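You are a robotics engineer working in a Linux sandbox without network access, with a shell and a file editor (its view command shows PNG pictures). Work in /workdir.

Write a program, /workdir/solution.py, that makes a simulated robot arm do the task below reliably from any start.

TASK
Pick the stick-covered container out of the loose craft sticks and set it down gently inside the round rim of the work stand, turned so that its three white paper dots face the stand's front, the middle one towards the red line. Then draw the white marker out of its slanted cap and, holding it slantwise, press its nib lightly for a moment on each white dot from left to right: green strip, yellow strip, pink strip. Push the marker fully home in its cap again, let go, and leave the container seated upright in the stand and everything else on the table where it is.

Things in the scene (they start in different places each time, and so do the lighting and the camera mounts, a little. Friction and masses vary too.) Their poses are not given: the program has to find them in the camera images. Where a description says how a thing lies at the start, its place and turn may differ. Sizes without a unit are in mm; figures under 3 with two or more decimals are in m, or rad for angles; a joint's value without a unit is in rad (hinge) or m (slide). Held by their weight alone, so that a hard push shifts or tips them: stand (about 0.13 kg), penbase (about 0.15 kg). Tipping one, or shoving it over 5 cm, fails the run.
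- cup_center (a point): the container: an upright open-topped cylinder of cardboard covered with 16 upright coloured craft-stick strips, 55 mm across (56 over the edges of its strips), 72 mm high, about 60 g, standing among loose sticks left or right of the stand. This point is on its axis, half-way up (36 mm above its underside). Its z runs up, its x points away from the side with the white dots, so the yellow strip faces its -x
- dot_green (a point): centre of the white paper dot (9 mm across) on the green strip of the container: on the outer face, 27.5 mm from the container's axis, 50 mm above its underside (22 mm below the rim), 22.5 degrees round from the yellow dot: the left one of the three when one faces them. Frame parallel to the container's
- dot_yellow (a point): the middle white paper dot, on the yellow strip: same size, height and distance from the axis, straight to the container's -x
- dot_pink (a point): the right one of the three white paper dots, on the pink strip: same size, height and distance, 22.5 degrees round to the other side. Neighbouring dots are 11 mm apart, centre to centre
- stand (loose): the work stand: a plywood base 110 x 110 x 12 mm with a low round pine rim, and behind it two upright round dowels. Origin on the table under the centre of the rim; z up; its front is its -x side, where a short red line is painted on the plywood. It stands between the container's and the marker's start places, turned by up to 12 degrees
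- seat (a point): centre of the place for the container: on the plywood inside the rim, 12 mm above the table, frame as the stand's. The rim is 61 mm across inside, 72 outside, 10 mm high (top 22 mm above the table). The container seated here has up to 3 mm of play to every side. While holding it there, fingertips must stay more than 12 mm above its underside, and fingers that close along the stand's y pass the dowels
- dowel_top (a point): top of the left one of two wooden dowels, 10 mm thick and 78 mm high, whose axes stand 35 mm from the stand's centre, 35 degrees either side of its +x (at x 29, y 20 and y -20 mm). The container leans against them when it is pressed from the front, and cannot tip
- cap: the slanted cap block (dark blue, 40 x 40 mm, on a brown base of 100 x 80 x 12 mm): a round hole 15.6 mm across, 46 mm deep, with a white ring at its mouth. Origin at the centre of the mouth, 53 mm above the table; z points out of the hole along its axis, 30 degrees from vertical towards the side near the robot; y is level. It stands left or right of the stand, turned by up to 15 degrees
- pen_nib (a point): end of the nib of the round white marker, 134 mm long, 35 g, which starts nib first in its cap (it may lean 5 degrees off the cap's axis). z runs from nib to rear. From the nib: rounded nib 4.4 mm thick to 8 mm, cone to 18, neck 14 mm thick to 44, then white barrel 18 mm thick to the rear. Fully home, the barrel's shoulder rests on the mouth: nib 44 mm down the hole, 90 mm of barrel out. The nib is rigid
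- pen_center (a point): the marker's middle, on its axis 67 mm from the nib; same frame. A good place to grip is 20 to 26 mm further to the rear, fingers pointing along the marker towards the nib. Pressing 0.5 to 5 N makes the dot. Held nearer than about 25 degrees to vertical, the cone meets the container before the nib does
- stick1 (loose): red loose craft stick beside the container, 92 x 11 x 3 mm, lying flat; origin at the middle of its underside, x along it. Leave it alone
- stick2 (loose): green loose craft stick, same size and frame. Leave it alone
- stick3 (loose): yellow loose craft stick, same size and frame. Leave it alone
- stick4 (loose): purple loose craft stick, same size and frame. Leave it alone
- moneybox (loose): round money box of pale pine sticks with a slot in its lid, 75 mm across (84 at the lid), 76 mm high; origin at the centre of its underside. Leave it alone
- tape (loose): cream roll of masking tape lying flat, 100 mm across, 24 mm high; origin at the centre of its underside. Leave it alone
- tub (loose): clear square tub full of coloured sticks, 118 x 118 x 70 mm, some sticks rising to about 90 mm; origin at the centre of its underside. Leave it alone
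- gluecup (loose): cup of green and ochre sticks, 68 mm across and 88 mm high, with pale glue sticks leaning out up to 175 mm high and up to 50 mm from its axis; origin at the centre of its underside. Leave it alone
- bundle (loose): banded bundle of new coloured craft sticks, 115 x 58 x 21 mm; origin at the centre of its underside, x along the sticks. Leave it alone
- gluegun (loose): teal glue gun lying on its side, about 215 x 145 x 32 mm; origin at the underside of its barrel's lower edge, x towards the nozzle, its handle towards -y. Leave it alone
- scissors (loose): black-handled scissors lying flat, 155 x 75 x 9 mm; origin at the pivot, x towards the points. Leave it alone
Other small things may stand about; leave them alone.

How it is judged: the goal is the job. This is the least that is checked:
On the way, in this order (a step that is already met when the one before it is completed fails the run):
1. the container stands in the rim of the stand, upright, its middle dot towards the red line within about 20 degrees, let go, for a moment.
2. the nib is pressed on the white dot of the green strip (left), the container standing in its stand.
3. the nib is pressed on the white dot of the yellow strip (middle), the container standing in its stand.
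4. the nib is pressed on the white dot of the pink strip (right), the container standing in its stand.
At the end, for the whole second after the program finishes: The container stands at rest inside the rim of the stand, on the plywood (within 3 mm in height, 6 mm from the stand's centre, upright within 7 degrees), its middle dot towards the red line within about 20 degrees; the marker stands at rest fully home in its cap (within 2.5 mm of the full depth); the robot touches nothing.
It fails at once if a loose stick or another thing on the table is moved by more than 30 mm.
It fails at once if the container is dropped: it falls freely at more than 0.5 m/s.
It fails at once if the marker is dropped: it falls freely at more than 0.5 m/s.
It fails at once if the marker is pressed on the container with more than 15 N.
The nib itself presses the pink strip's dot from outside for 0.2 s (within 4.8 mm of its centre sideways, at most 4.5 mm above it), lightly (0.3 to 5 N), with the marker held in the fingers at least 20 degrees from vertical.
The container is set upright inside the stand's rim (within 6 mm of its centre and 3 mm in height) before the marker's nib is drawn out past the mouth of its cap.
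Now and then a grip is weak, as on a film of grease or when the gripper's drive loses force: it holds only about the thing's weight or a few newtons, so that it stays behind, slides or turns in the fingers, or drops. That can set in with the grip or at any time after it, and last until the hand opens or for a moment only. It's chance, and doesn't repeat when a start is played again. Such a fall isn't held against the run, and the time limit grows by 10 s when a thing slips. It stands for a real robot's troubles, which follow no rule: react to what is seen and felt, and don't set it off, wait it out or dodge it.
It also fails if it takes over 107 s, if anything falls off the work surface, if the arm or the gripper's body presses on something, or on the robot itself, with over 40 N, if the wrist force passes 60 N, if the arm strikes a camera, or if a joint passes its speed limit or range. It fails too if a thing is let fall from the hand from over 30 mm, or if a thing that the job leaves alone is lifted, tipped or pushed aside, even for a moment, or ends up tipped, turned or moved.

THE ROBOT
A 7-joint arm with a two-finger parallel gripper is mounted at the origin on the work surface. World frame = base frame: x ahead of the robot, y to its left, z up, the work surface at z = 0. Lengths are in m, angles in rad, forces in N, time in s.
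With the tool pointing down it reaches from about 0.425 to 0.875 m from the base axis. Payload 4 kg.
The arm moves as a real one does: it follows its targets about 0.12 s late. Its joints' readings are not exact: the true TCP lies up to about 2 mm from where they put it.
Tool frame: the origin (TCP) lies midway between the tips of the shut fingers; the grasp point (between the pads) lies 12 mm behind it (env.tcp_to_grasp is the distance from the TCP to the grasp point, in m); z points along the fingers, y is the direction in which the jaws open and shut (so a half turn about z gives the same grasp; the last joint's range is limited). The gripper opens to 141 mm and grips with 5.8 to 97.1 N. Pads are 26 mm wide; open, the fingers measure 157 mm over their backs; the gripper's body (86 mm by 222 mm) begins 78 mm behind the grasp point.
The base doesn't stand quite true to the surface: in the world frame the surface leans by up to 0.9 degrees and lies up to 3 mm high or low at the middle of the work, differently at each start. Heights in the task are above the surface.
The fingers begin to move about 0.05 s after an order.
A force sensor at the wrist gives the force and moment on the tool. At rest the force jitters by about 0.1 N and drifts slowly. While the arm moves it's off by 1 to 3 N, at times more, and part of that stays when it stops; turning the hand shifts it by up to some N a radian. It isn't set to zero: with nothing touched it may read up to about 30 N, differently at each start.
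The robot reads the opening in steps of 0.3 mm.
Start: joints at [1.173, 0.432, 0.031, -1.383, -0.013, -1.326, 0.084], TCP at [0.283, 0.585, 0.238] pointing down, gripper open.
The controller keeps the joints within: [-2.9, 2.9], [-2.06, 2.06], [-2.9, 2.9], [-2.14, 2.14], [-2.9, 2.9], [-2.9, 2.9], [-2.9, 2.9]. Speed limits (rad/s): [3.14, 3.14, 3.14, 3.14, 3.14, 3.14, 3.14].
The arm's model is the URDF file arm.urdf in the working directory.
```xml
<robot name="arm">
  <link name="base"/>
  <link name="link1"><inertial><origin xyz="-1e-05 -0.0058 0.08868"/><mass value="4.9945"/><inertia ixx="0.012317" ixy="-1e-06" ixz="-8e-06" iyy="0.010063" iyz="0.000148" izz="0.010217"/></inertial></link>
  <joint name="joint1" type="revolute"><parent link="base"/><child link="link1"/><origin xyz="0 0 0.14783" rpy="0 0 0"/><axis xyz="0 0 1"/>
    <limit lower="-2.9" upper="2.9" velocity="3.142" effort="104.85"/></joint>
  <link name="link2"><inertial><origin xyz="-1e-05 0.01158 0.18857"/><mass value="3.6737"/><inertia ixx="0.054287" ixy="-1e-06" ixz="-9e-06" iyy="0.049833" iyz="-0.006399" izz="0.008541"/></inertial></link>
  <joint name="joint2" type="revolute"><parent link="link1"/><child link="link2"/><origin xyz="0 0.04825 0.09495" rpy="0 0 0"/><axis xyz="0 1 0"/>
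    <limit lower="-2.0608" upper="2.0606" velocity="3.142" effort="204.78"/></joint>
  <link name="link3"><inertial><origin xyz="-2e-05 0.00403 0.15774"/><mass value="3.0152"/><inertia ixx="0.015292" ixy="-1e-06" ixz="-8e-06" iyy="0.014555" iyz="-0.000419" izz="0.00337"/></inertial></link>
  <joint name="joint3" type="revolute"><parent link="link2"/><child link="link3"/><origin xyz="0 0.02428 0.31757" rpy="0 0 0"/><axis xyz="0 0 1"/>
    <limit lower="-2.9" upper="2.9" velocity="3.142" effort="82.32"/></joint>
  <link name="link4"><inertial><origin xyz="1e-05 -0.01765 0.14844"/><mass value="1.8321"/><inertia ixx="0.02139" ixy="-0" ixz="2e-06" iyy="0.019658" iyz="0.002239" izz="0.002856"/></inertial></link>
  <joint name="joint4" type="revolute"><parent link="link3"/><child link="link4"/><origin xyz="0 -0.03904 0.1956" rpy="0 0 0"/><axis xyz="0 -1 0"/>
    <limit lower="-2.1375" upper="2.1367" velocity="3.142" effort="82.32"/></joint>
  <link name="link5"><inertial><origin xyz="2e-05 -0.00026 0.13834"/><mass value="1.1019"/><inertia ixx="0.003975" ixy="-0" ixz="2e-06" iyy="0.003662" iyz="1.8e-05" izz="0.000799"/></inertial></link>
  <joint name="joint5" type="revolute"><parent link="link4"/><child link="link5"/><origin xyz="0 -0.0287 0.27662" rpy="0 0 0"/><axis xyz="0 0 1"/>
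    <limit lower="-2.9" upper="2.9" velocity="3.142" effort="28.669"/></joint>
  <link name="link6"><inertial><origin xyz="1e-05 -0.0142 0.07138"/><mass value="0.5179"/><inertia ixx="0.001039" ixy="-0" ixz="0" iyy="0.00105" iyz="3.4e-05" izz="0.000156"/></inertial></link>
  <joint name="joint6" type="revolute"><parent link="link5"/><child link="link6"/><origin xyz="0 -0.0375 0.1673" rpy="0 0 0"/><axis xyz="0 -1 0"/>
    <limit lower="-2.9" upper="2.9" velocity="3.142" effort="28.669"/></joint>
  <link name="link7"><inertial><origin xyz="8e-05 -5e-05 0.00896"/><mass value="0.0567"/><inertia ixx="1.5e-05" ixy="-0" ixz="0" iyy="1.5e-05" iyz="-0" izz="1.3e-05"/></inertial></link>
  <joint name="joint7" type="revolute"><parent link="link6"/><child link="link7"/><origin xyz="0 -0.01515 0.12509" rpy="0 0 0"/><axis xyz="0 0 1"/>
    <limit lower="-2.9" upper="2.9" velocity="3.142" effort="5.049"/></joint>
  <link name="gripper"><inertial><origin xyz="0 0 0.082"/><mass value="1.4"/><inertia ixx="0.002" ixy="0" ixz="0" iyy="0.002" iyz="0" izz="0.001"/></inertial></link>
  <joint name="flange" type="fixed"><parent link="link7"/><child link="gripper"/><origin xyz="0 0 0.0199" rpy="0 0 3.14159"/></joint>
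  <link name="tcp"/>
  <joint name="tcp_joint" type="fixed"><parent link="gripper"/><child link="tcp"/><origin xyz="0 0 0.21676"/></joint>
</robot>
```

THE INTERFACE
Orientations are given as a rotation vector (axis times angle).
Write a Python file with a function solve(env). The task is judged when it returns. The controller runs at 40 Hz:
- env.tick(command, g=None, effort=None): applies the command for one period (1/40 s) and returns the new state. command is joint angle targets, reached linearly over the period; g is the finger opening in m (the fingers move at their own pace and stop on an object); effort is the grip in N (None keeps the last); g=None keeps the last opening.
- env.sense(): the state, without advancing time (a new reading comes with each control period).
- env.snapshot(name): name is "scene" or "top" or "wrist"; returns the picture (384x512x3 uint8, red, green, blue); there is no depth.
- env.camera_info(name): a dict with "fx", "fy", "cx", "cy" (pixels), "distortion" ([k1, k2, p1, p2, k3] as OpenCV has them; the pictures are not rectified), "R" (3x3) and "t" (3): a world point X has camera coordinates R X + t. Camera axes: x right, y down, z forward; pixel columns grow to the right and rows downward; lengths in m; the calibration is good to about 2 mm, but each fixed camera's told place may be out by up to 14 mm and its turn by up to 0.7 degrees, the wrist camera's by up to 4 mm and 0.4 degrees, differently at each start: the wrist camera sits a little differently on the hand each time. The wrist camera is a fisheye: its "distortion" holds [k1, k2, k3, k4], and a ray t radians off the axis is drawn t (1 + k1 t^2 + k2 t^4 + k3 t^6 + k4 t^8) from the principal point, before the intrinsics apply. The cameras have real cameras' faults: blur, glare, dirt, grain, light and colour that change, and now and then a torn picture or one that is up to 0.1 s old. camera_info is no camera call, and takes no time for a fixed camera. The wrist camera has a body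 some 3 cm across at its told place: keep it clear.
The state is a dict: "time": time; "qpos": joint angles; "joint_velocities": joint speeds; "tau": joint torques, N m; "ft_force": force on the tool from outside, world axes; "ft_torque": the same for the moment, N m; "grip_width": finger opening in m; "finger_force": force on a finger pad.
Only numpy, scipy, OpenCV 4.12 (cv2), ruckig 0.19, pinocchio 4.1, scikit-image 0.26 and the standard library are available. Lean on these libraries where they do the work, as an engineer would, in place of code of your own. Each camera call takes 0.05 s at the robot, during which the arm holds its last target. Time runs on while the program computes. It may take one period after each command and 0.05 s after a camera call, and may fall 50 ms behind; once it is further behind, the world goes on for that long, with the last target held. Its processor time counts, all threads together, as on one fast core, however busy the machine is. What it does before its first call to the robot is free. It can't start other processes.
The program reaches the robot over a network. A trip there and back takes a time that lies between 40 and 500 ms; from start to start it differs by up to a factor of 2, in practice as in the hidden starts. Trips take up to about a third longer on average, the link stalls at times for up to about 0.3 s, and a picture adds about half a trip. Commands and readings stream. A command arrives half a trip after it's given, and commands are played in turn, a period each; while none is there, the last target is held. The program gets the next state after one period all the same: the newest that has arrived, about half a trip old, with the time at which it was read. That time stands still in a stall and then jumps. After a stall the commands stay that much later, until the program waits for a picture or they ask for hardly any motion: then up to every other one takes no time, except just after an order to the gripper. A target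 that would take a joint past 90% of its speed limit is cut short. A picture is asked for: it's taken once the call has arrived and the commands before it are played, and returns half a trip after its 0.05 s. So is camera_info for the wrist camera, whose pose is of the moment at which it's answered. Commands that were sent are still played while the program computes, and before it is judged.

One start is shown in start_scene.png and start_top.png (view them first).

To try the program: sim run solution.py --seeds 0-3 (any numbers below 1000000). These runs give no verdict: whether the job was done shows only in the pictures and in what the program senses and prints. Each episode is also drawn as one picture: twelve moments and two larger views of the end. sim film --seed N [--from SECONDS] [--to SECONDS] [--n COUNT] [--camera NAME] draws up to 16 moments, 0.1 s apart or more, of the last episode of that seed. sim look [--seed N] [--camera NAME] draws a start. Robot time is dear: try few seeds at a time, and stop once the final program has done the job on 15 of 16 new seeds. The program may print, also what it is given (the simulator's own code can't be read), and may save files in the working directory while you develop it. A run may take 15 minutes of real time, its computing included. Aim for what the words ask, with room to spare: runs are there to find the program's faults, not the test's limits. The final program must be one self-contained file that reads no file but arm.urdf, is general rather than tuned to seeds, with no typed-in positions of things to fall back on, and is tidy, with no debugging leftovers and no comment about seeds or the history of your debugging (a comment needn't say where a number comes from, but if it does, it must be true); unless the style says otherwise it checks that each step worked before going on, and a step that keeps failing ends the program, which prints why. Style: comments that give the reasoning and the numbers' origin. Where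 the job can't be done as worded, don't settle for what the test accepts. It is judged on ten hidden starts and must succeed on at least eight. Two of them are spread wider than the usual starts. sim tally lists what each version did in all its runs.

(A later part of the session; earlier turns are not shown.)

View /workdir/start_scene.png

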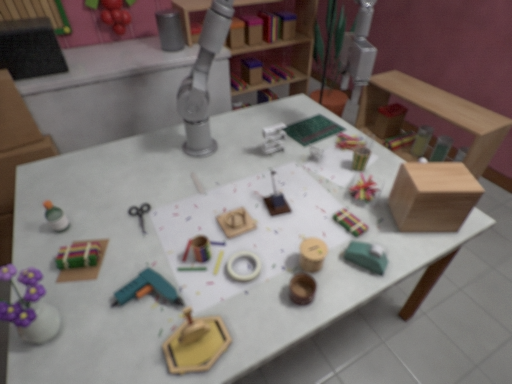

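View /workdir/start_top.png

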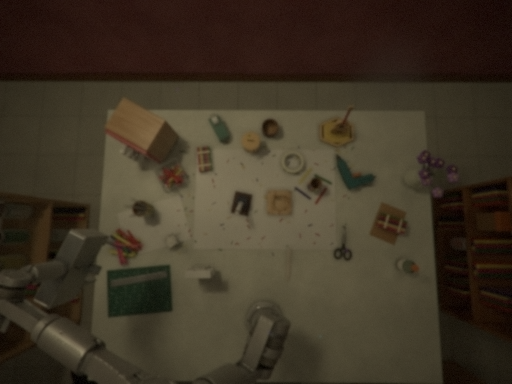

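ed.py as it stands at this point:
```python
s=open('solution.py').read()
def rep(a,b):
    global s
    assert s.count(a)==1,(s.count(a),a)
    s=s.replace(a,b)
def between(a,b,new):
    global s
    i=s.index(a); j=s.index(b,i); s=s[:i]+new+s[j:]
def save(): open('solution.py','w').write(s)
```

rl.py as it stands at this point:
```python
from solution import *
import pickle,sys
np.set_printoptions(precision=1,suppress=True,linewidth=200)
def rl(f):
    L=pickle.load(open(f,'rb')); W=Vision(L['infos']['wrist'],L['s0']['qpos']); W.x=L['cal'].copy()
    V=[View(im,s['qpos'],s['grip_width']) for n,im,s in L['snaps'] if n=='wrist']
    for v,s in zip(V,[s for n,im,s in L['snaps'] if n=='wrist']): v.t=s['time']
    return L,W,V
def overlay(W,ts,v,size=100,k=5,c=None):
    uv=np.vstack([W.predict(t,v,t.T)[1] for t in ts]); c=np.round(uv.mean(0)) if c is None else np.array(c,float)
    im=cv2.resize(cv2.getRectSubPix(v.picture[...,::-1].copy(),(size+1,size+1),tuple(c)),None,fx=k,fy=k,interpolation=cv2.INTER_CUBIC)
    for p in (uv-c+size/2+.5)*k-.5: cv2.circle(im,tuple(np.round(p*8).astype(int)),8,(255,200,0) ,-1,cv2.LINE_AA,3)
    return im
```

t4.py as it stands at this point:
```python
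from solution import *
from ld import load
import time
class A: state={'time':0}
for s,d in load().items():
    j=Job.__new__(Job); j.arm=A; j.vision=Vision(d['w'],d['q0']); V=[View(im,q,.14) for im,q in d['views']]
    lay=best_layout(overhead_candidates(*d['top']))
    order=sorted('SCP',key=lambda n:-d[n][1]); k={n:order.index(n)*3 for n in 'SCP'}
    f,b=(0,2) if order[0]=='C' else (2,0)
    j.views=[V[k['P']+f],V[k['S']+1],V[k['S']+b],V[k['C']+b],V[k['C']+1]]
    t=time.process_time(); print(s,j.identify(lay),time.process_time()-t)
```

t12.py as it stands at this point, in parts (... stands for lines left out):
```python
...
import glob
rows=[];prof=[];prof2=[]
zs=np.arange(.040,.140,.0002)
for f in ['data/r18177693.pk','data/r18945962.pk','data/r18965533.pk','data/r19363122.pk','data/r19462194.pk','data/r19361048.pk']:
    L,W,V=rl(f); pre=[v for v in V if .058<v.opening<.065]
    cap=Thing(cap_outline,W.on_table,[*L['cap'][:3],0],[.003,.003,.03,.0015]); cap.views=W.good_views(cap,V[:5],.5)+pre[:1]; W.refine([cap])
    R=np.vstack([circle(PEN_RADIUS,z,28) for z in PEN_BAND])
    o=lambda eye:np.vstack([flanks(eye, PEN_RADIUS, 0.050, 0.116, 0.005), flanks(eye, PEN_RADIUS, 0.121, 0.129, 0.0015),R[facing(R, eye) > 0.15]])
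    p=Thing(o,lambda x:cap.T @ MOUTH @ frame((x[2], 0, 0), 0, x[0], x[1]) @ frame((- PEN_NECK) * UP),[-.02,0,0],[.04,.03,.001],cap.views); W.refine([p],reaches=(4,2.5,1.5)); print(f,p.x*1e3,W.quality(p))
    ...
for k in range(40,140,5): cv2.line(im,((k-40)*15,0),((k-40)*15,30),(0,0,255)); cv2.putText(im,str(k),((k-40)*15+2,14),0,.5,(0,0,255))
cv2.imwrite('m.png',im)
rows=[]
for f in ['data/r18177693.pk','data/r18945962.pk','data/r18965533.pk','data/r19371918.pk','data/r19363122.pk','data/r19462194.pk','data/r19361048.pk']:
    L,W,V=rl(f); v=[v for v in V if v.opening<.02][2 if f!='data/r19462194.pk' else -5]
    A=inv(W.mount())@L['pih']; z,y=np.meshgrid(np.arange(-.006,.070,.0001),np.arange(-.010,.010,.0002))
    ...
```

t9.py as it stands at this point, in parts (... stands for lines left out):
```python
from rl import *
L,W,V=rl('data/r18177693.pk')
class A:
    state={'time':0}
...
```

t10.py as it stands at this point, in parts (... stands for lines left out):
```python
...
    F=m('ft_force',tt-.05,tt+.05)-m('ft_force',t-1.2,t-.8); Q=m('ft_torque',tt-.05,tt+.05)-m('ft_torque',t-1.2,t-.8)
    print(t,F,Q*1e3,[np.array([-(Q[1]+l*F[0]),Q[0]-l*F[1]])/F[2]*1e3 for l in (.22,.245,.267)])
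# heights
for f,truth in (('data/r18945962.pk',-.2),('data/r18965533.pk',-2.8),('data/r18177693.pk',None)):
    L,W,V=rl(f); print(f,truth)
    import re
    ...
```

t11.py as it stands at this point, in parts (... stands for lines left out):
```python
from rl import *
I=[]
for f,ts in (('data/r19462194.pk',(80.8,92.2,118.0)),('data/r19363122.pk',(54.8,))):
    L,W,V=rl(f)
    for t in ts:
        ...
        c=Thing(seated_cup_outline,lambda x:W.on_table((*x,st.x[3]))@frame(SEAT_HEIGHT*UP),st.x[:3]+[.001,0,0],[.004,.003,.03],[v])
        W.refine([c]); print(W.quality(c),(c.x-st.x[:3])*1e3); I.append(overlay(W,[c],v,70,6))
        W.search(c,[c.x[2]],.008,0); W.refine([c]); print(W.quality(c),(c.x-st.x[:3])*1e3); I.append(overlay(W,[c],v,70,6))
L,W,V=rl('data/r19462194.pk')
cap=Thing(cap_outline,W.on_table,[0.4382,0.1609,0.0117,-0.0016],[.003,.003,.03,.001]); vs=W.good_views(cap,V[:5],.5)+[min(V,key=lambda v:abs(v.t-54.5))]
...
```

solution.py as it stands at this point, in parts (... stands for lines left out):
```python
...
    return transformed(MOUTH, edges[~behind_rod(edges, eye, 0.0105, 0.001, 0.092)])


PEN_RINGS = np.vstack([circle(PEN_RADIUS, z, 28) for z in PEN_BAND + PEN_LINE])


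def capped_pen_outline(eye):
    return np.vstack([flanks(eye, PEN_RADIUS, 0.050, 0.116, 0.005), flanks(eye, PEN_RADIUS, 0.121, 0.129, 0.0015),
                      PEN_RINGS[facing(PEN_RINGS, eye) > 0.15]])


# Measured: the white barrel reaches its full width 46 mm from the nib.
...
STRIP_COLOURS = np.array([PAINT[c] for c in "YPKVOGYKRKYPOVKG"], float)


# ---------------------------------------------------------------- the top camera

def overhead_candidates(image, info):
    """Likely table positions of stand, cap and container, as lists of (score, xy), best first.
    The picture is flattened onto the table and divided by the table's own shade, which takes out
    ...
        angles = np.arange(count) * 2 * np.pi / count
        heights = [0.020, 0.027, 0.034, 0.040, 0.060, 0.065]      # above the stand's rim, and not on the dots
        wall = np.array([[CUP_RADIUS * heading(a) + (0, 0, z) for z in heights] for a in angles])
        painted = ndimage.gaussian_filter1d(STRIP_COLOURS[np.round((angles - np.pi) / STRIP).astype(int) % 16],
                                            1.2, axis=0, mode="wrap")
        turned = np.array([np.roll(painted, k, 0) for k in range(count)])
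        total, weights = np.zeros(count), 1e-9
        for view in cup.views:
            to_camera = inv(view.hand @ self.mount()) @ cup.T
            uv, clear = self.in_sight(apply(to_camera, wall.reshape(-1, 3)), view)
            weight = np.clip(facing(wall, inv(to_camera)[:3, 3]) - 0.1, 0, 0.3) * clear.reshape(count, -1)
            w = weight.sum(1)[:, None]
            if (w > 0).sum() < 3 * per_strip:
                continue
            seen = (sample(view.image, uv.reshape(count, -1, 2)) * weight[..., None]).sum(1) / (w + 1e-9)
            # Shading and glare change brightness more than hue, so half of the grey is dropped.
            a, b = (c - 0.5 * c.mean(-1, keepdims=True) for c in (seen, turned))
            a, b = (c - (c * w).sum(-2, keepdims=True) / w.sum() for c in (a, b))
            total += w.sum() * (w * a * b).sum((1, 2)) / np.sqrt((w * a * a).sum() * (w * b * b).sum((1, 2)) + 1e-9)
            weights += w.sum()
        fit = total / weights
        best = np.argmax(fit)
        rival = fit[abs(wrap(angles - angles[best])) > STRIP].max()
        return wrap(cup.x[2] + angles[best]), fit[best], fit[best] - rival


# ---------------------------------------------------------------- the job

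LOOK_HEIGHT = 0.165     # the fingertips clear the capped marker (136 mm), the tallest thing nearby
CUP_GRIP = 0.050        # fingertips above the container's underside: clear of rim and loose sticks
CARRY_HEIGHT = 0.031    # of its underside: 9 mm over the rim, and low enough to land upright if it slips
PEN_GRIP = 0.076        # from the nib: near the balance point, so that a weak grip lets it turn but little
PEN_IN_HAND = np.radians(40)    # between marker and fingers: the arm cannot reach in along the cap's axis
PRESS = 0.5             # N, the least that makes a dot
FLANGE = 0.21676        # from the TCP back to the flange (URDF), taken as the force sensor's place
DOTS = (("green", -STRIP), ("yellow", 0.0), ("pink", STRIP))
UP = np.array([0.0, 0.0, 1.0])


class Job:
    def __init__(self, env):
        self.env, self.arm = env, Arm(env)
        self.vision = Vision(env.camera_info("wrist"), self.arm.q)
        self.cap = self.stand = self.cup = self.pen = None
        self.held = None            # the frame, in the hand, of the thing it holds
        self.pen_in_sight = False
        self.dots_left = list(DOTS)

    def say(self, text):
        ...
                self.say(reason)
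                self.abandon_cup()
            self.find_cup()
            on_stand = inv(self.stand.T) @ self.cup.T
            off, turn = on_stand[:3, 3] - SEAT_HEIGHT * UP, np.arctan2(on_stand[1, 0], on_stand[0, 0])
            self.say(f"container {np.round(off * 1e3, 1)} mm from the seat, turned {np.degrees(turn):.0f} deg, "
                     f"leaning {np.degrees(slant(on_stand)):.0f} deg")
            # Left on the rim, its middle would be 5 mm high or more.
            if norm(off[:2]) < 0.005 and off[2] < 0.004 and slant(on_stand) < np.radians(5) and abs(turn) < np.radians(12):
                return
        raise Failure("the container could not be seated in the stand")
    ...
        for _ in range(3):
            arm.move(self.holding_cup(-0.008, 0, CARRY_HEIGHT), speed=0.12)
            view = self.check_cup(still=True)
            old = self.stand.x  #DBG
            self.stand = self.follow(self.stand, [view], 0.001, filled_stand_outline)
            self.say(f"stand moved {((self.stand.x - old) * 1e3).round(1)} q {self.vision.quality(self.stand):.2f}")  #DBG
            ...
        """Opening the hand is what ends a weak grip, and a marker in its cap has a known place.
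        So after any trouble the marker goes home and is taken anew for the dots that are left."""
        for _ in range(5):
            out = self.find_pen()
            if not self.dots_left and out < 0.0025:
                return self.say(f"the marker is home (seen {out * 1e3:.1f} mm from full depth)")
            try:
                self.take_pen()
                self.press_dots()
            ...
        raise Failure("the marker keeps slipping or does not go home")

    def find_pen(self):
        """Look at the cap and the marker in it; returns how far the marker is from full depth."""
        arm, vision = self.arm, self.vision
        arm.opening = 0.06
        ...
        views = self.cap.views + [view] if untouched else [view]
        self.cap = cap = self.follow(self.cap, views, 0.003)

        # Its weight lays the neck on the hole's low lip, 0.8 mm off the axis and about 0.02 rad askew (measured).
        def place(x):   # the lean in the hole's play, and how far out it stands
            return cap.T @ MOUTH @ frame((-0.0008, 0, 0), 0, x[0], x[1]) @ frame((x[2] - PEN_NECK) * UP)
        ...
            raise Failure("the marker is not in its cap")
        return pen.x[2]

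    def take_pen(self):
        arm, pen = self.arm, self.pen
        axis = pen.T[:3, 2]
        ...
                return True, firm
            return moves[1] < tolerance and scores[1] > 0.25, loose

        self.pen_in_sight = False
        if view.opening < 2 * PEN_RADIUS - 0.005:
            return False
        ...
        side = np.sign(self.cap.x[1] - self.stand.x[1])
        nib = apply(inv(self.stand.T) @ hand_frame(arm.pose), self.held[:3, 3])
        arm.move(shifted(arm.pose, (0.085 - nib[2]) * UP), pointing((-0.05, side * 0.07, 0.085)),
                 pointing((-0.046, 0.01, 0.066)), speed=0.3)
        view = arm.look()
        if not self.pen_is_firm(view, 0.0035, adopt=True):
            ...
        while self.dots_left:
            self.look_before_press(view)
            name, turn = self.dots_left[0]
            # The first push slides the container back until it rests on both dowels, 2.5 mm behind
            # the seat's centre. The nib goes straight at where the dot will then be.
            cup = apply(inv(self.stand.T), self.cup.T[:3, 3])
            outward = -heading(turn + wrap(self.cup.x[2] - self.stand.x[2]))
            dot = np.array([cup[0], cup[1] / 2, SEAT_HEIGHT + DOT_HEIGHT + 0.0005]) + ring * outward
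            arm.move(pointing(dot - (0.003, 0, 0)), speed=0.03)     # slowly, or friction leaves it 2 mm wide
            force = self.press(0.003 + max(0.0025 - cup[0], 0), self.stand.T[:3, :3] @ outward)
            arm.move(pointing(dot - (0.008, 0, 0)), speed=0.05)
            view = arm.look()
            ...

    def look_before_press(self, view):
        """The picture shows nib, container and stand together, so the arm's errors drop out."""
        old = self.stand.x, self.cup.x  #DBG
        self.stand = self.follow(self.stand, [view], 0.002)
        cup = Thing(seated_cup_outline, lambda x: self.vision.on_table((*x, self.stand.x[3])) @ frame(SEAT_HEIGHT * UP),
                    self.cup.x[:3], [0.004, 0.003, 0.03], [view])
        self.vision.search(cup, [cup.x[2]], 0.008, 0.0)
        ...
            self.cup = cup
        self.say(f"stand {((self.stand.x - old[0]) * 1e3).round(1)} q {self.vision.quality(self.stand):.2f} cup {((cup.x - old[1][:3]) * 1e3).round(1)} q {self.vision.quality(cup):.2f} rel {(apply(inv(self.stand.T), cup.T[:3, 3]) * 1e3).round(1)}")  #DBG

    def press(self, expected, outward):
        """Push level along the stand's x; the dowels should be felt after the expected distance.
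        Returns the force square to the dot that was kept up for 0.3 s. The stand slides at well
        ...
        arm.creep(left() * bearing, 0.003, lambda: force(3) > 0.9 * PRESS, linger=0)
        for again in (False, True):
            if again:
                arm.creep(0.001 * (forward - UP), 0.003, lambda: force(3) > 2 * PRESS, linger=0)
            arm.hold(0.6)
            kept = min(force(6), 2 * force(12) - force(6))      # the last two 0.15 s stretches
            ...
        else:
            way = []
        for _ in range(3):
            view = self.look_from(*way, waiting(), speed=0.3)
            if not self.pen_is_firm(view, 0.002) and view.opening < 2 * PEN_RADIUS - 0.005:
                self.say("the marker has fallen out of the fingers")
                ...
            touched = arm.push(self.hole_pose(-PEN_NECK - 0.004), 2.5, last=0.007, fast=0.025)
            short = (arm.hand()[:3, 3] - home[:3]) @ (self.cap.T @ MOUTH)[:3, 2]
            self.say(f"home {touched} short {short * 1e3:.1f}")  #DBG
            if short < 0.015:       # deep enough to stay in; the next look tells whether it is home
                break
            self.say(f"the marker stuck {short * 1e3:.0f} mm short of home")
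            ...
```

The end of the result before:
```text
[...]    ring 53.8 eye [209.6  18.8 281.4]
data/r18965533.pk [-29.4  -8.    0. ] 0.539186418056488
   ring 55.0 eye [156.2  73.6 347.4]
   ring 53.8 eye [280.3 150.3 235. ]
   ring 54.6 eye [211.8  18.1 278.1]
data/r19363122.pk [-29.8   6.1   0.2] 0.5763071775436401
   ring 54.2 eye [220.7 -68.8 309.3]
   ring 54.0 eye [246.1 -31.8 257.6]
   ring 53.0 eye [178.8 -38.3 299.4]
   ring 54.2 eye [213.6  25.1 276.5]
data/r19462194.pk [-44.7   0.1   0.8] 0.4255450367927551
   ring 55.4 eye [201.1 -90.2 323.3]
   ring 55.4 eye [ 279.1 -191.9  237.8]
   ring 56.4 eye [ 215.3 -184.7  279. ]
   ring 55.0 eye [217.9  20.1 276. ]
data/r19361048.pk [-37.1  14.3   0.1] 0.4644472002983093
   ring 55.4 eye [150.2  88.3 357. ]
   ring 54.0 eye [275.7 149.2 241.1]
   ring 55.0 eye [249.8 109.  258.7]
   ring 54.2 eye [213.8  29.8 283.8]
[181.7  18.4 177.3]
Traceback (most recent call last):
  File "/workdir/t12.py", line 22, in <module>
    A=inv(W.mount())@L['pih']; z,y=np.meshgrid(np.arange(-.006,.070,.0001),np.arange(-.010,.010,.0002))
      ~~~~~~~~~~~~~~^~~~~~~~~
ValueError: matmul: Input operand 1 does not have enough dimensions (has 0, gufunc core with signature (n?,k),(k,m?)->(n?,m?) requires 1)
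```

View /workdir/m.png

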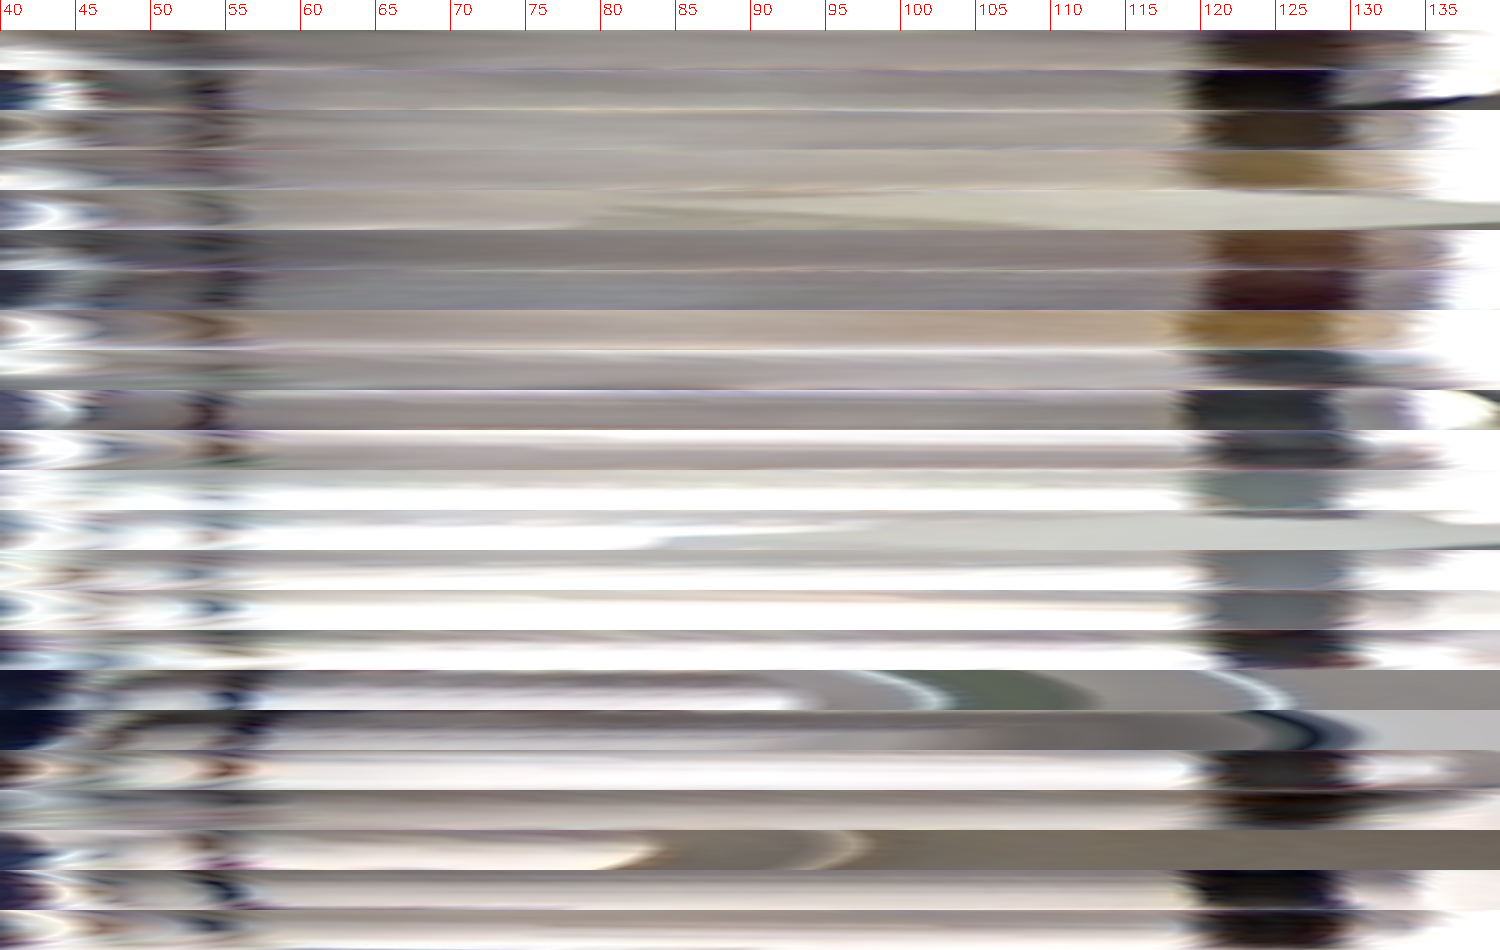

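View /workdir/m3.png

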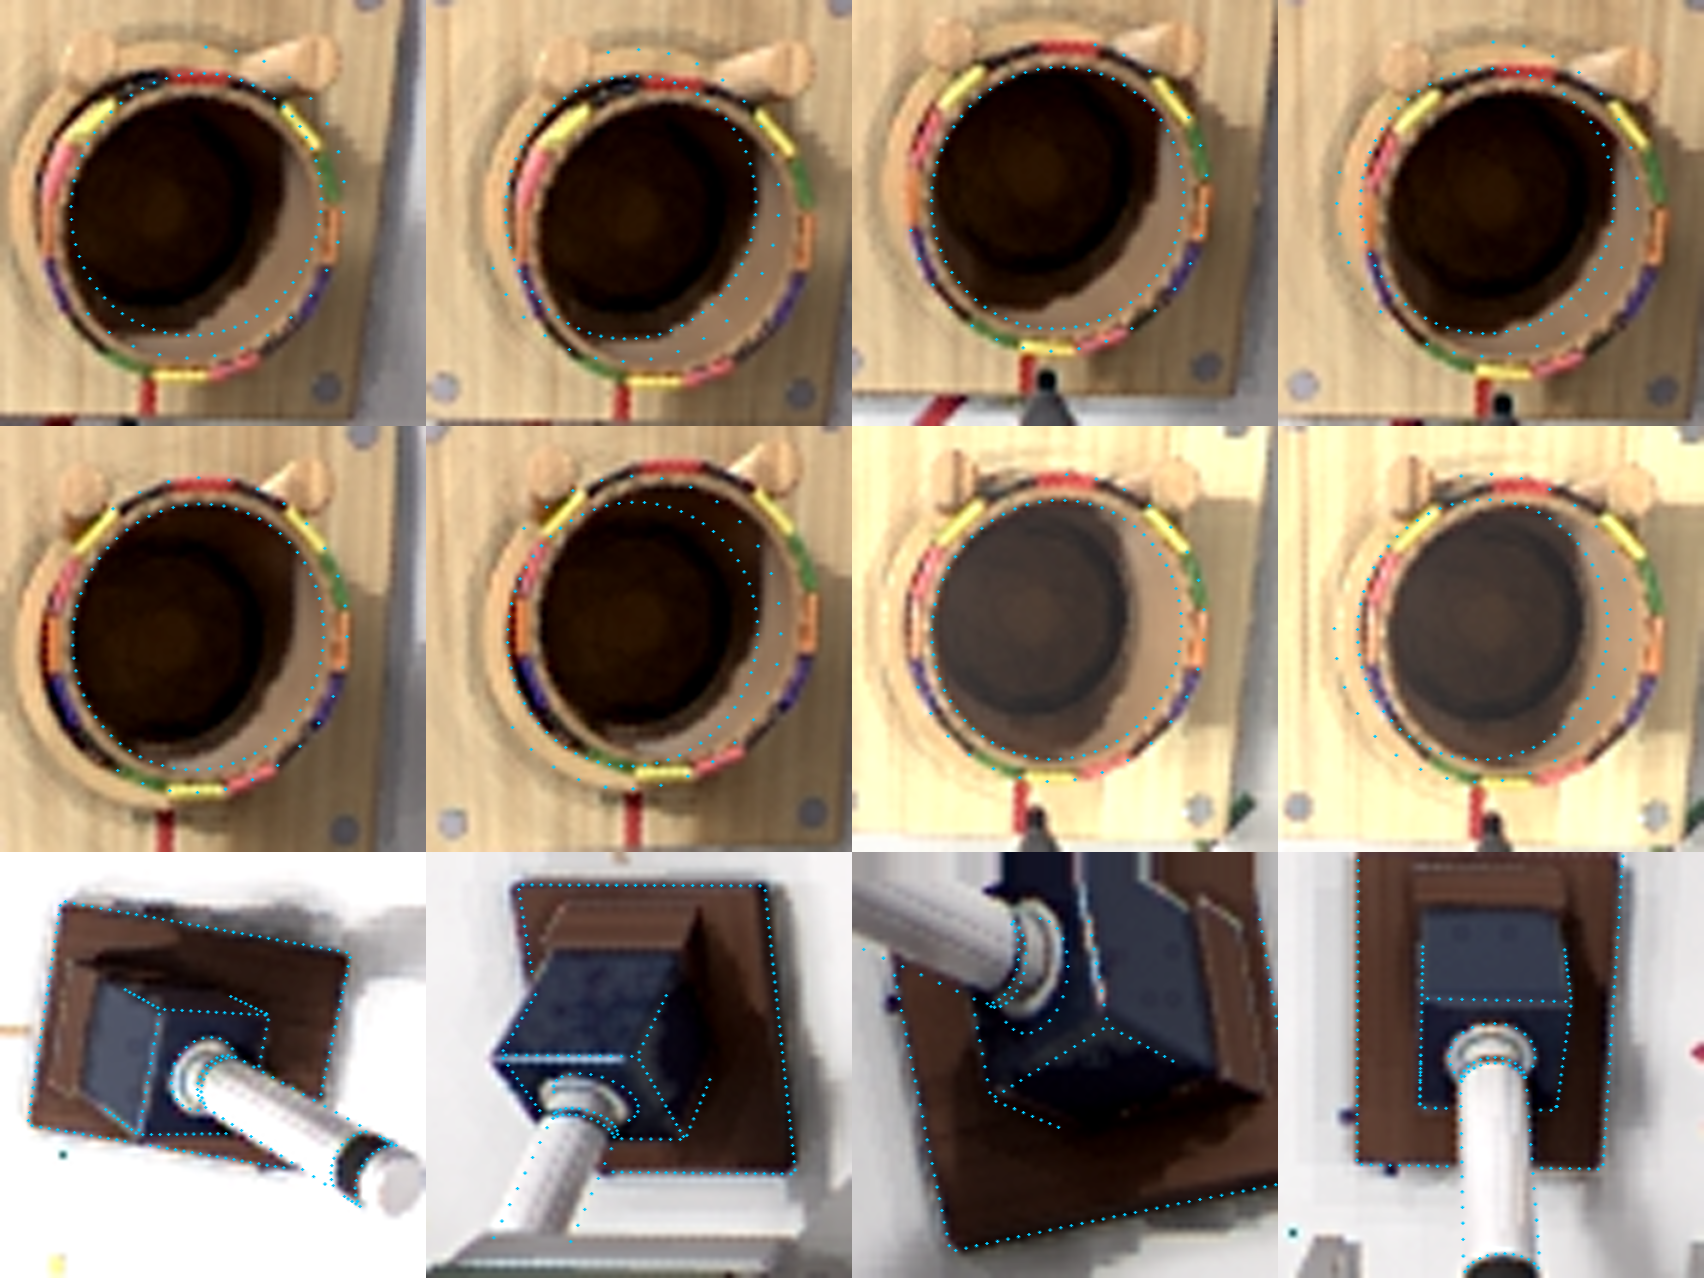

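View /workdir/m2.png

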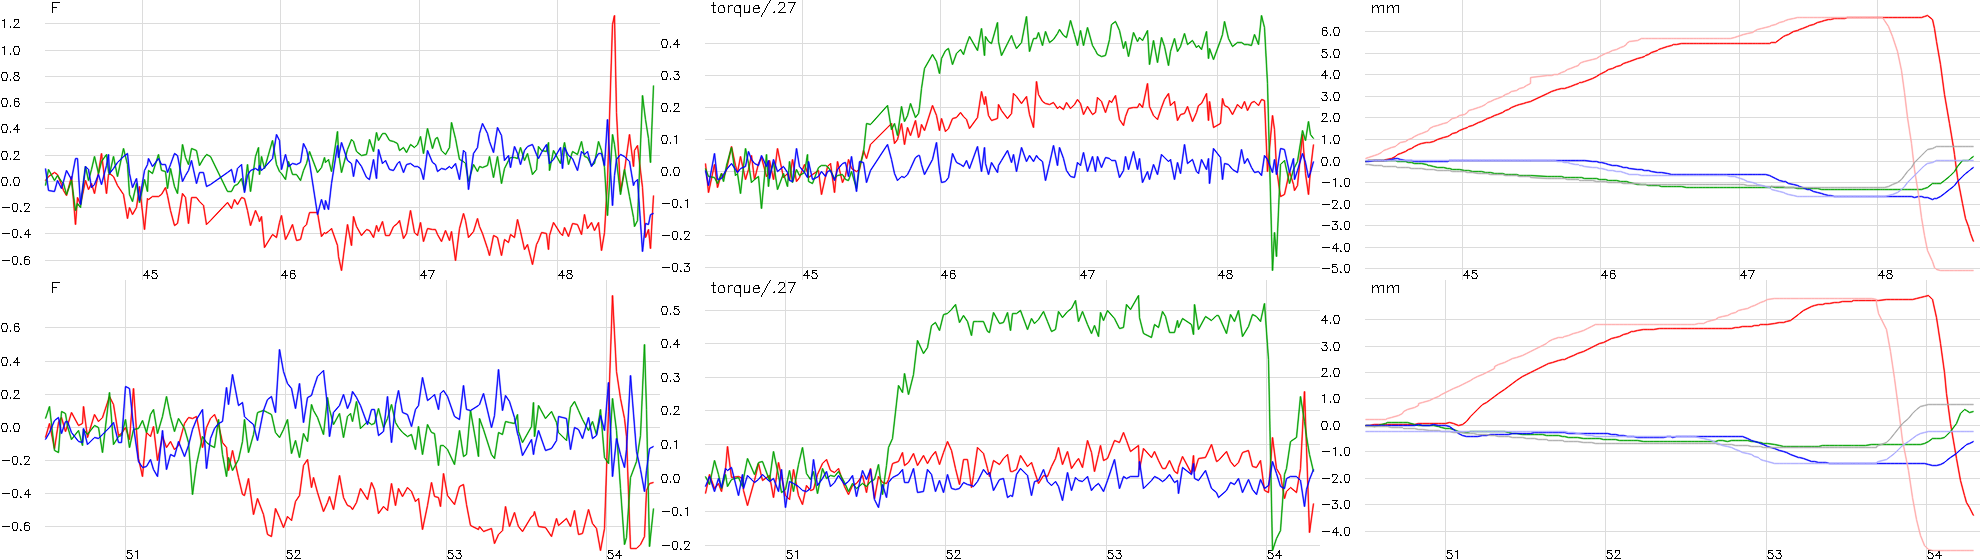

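```bash
cd /workdir; python3 - <<'E'
from ed import *
rep("for z in PEN_BAND + PEN_LINE])","for z in PEN_BAND])")
rep('''def capped_pen_outline(eye):
    return np.vstack([flanks(eye, PEN_RADIUS, 0.050, 0.116, 0.005), flanks(eye, PEN_RADIUS, 0.121, 0.129, 0.0015),
''','''def capped_pen_outline(eye):
    """Mostly the band: the white barrel is lost against the white paper."""
    return np.vstack([flanks(eye, PEN_RADIUS, 0.056, 0.076, 0.005), flanks(eye, PEN_RADIUS, 0.121, 0.129, 0.0015),
''')
rep('''

# ---------------------------------------------------------------- the top camera''','''

def painted(angles):
    """The container's colour at angles round its axis, blending over the seams."""
    position = (angles - np.pi) / STRIP
    blend = np.clip((position % 1 - 0.35) / 0.3, 0, 1)[..., None]
    strip = np.floor(position).astype(int)
    return (1 - blend) * STRIP_COLOURS[strip % 16] + blend * STRIP_COLOURS[(strip + 1) % 16]


def hue_pattern(colours, weight):
    """Rows of colours as unit vectors, so that a dot product is a weighted correlation.
    Shading and glare change brightness more than hue, so half of the grey is dropped."""
    colours = colours - 0.5 * colours.mean(-1, keepdims=True)
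    colours = colours - np.average(colours, axis=-2, weights=weight)[..., None, :]
    rows = (colours * np.sqrt(weight)[:, None]).reshape(*colours.shape[:-2], -1)
    return rows / (norm(rows, axis=-1, keepdims=True) + 1e-9)


# ---------------------------------------------------------------- the top camera''')
between("        painted = ndimage","        total, weights","        turned = painted(angles - angles[:, None])\n")
between("            w = weight.sum(1)[:, None]","        fit = total",'''            w = weight.sum(1)
            if (w > 0).sum() < 3 * per_strip:
                continue
            seen = (sample(view.image, uv.reshape(count, -1, 2)) * weight[..., None]).sum(1) / (w[:, None] + 1e-9)
            total += w.sum() * hue_pattern(turned, w) @ hue_pattern(seen, w)
            weights += w.sum()
''')
rep('''fit[best], fit[best] - rival
''','''fit[best], fit[best] - rival

    def strip_tops(self, T, view):
        """Seen from straight above, the container is a ring of coloured strip ends, while shadows
        make false edges inside it. Returns the shift and turn of its frame T that best fit the
        ring, and the correlation."""
        angles = np.arange(96) * 2 * np.pi / 96
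        ring = circle(CUP_RADIUS - 0.001, CUP_HEIGHT, 96)[:, :3]
        grid, turns = np.arange(-0.007, 0.0071, 0.0005), np.radians(np.arange(-14, 15))
        shifts = np.array([(x, y, 0) for x in grid for y in grid])
        seen = sample(view.image, self.project(apply(inv(view.hand @ self.mount()) @ T, ring + shifts[:, None])))
        fit = hue_pattern(seen, np.ones(96)) @ hue_pattern(painted(angles - turns[:, None]), np.ones(96)).T
        weight = np.clip(fit - fit.max() + 0.03, 0, None)       # the peak's centroid, finer than the grid
        weight /= weight.sum()
        return frame(weight.sum(1) @ shifts, weight.sum(0) @ turns), fit.max()
''')
between("        cup = Thing(seated_cup_outline, lambda x: self.vision.on_table((*x","    def press(self",'''        seat = self.stand.T @ frame(SEAT_HEIGHT * UP)
        found, fit = self.vision.strip_tops(seat, view)
        if fit > 0.55:
            self.cup_on_seat = found
        self.say(f"stand {((self.stand.x - old) * 1e3).round(1)} q {self.vision.quality(self.stand):.2f} tops {(found[:2, 3] * 1e3).round(1)} {np.degrees(found[1, 0]):.1f} fit {fit:.2f}")  #DBG

''')
rep("old = self.stand.x, self.cup.x  #DBG","old = self.stand.x  #DBG")
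between("            on_stand = inv(self.stand.T)","            # Left on the rim",'''            seated = self.cup_on_seat = inv(self.stand.T @ frame(SEAT_HEIGHT * UP)) @ self.cup.T
            off, turn = seated[:3, 3], np.arctan2(seated[1, 0], seated[0, 0])
            self.say(f"container {np.round(off * 1e3, 1)} mm from the seat, turned {np.degrees(turn):.0f} deg, "
                     f"leaning {np.degrees(slant(seated)):.0f} deg")
''')
rep("slant(on_stand) <","slant(seated) <")
between("            # The first push slides","            arm.move(pointing(dot - (0.003",'''            # The first push slides the container back and into the middle, until it rests on both
            # dowels about 2 mm behind the seat's centre. The nib aims half-way along that shift.
            cup, first = self.cup_on_seat, len(self.dots_left) == len(DOTS)
            outward = cup[:3, :3] @ -heading(turn)
            dot = (cup[0, 3], cup[1, 3] * (0.5 if first else 1), SEAT_HEIGHT + DOT_HEIGHT) + ring * outward
''')
rep("max(0.0025 - cup[0], 0)","max(0.002 - cup[0, 3], 0)")
rep("arm.creep(0.001 * (forward - UP), 0.003","arm.creep(0.001 * bearing, 0.003")
rep("self.cap = self.stand = self.cup = self.pen = None","self.cap = self.stand = self.cup = self.pen = self.cup_on_seat = None")
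between("        # Its weight lays the neck","    def take_pen",'''        # Its weight lays the neck on the hole's low lip, about 0.6 mm off the axis and 0.025 rad askew (measured).
        def place(x):   # the lean in the hole's play, and how far out it stands
            return cap.T @ MOUTH @ frame((-0.0006, 0, 0), 0, x[0], x[1]) @ frame((x[2] - PEN_NECK) * UP)

        home, out = (Thing(capped_pen_outline, place, [-0.025, 0, 0], spread, views)
                     for spread in ([0.015, 0.02, 0.0001], [0.005, 0.02, 0.005]))
        vision.scan(out, 1, np.arange(-0.06, 0.07, 0.015), 2, np.arange(-0.002, 0.03, 0.001))
        for pen in (home, out):
            vision.refine([pen], reaches=(3, 2, 1.5))
        # The picture tells the depth to about a millimetre, the push that took it home more finely.
        is_home = out.x[2] < (0.004 if self.felt_home else 0.002) or vision.quality(out) < vision.quality(home)
        self.pen = home if is_home else out
        self.say(f"cap {cap.x.round(4)} q {vision.quality(cap):.2f} pen {(home.x * 1e3).round(1)} q {vision.quality(home):.2f} {(out.x * 1e3).round(1)} q {vision.quality(out):.2f}")  #DBG
        if vision.quality(self.pen) < 0.25:
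            raise Failure("the marker is not in its cap")
        return is_home

''')
rep("returns how far the marker is from full depth.","returns whether the marker is fully home.")
rep("""            out = self.find_pen()
            if not self.dots_left and out < 0.0025:
                return self.say(f"the marker is home (seen {out * 1e3:.1f} mm from full depth)")
""","""            if self.find_pen() and not self.dots_left:
                return self.say("the marker is home")
""")
rep("        self.pen_in_sight = False\n        self.dots_left","        self.pen_in_sight, self.felt_home = False, True\n        self.dots_left")
rep("            if short < 0.015:","            self.felt_home = touched and abs(short) < 0.002\n            if short < 0.015:")
rep("pointing((-0.046, 0.01, 0.066)), speed=0.3)","pointing((-0.046, 0.01, 0.066)), speed=0.25)")
rep("waiting(), speed=0.3)","waiting(), speed=0.25)")
save()
E
cat > t13.py <<'E'
from rl import *
import time
for f in ['data/r18177693.pk','data/r18945962.pk','data/r18965533.pk','data/r19371918.pk','data/r19363122.pk','data/r19462194.pk','data/r19361048.pk']:
    L,W,V=rl(f); print(f)
    j=Job.__new__(Job); j.vision=W
    class A: state={'time':0}; pose=np.array([.5,0,.2,0,0])
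    j.arm=A; j.felt_home=True; j.pen=None
    j.cap=Thing(cap_outline,W.on_table,[*L['cap'][:3],0],[.003,.003,.03,.0015]); j.cap.views=W.good_views(j.cap,V[:5],.5); W.refine([j.cap])
    for v in [v for v in V if .058<v.opening<.065]:
        j.look_from=lambda *a:v; j.find_pen()
    for v in V:
        if v.opening<.02 and abs(v.hand[1,3]-L['stand'][1])<.04:
            st=Thing(filled_stand_outline,W.on_table,[*L['stand'][:3],0],[.01,.01,.1,.0005],[v])
            if '1918' not in f: W.search(st,[st.x[2]],.016,0); W.refine([st])
            t=time.time(); T,fit=W.strip_tops(st.T@frame(SEAT_HEIGHT*UP),v); t=time.time()-t
            c=Thing(seated_cup_outline,lambda x:st.T@frame((x[0],x[1],SEAT_HEIGHT),x[2]),[*T[:2,3],0],[.004,.003,.03],[v]); W.refine([c],reaches=(1.5,1.5))
            print('   ',round(v.t,1),T[:2,3]*1e3,round(np.degrees(T[1,0]),1),round(fit,2),'edges',c.x[:2]*1e3,round(t,2))
E
python3 t13.py; python3 t4.py 2>&1 | head -5
```

```text
data/r18177693.pk
  0.0 s  cap [ 0.5 -0.3  0.  -0. ] q 0.68 pen [-20.8  -1.2  -0. ] q 0.49 [-25.9   4.8  -0.9] q 0.51
    44.6 [-4.3  2.5] 0.5 0.73 edges [-4.8  2.3] 0.03
    51.9 [2.8 0.8] -1.6 0.78 edges [2.4 0.5] 0.01
    59.2 [2.5 1.3] -1.5 0.76 edges [2.3 1. ] 0.01
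    66.7 [2.6 1.4] -1.1 0.84 edges [2.5 1.1] 0.01
data/r18945962.pk
  0.0 s  cap [ 0.6  0.2  0.  -0. ] q 0.61 pen [-6.1  9.3 -0. ] q 0.45 [-19.4   5.6  -0.9] q 0.43
  0.0 s  cap [ 0.6  0.2  0.  -0. ] q 0.66 pen [-37.6  -3.9   0. ] q 0.55 [-25.1  -8.2   1.5] q 0.55
    47.1 [1.3 0.7] 0.7 0.79 edges [0.9 0.7] 0.02
    52.2 [ 2.4 -4.9] -1.3 0.78 edges [ 1.9 -4.8] 0.01
    56.6 [ 2.4 -1.2] -0.4 0.79 edges [ 2. -1.] 0.01
    61.9 [ 2.1 -1.3] -1.2 0.79 edges [ 1.8 -1. ] 0.01
data/r18965533.pk
  0.0 s  cap [ 0.5 -0.2 -0.1  0. ] q 0.65 pen [-24.2  -8.5  -0. ] q 0.50 [-26.9  -7.   -0.6] q 0.51
  0.0 s  cap [ 0.5 -0.2 -0.1  0. ] q 0.71 pen [-26.8   4.8   0. ] q 0.60 [-25.1   7.5   0.1] q 0.60
    46.4 [0.8 1.1] 0.1 0.82 edges [0.1 0.8] 0.01
    53.5 [2.  1.1] 0.4 0.82 edges [1.3 0.9] 0.02
    59.9 [1.7 0.2] 0.1 0.74 edges [ 0.8 -0.2] 0.02
    66.0 [1.8 0.3] 0.7 0.74 edges [1.1 0. ] 0.02
data/r19371918.pk
  0.0 s  cap [ 0.6  0.3 -0.2  0. ] q 0.64 pen [-2.6 13.6 -0. ] q 0.45 [-20.4   6.6  -1.2] q 0.45
  0.0 s  cap [ 0.6  0.3 -0.2  0. ] q 0.68 pen [-38.4   3.8   0. ] q 0.56 [-25.1   1.4   1.6] q 0.55
    49.1 [-1.  -0.5] 1.5 0.78 edges [-1.3 -0.1] 0.01
    54.6 [ 2.2 -1.1] 0.8 0.8 edges [ 1.8 -0.8] 0.02
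    59.2 [ 2.8 -1.3] 0.5 0.77 edges [ 2.2 -1. ] 0.02
    63.7 [ 2.5 -1.4] 0.3 0.61 edges [ 2.2 -0.9] 0.02
data/r19363122.pk
  0.0 s  cap [ 0.5  0.2 -0.2 -0. ] q 0.60 pen [-21.9   6.2  -0. ] q 0.52 [-25.5   5.8  -0.4] q 0.53
  0.0 s  cap [ 0.5  0.2 -0.2 -0. ] q 0.61 pen [-21.8   9.5  -0. ] q 0.59 [-25.   10.2  -0.4] q 0.59
    42.7 [ 0.2 -0.1] -0.1 0.93 edges [0.3 0.3] 0.01
    49.2 [0.9 2.6] 1.7 0.93 edges [1. 3.] 0.02
    54.8 [ 1.4 -0.8] 0.5 0.92 edges [ 1.5 -0.5] 0.02
    61.1 [ 0.6 -0.7] -0.2 0.92 edges [ 1.  -0.2] 0.02
data/r19462194.pk
  0.0 s  cap [ 0.4  0.2  0.  -0. ] q 0.60 pen [-30.8   1.8   0. ] q 0.35 [-25.7   2.1   0.5] q 0.35
  0.0 s  cap [ 0.4  0.2  0.  -0. ] q 0.69 pen [-29.4   6.    0. ] q 0.72 [-24.9   5.5   0.6] q 0.71
  0.0 s  cap [ 0.4  0.2  0.  -0. ] q 0.68 pen [-51.3 -17.1   0. ] q 0.62 [-25.  -27.8   3.4] q 0.69
    61.9 [-3.6  0.5] 0.2 0.93 edges [-3.3  0.8] 0.02
    62.3 [-3.6  0.5] 0.0 0.92 edges [-3.3  0.9] 0.01
    80.8 [-3.6  0.6] -0.4 0.92 edges [-3.3  0.9] 0.01
    87.4 [-0.1 -0.4] -1.7 0.93 edges [0.1 0. ] 0.02
    92.2 [-0.4 -0.2] -2.0 0.93 edges [-0.  0.] 0.01
    99.1 [-0.2 -0.9] -0.4 0.94 edges [ 0.2 -0.5] 0.02
    117.6 [-0.1 -0.7] -1.2 0.94 edges [ 0.1 -0.4] 0.02
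    118.0 [-0.1 -0.7] -1.1 0.94 edges [ 0.2 -0.4] 0.01
    123.7 [-0.4 -0.6] -0.8 0.94 edges [-0.  -0.2] 0.01
data/r19361048.pk
  0.0 s  cap [ 0.6 -0.2 -0.1 -0. ] q 0.66 pen [-27.4  14.4  -0. ] q 0.43 [-26.4  15.3  -0.1] q 0.44
  0.0 s  cap [ 0.6 -0.2 -0.1 -0. ] q 0.70 pen [-23.4  -0.5  -0. ] q 0.60 [-25.   -0.2  -0.3] q 0.60
    43.7 [-0.7  0.7] 0.6 0.85 edges [-0.3  1.2] 0.01
    50.0 [ 0.9 -0.2] 0.9 0.83 edges [1.1 0.2] 0.01
    54.7 [ 1.  -0.1] 1.0 0.81 edges [1.2 0.3] 0.01
    59.5 [ 0.7 -0.5] 1.1 0.78 edges [ 0.7 -0. ] 0.01
Traceback (most recent call last):
  File "/workdir/t4.py", line 11, in <module>
    t=time.process_time(); print(s,j.identify(lay),time.process_time()-t)
                                   ~~~~~~~~~~^^^^^
TypeError: Job.identify() missing 1 required positional argument: 'views'
```

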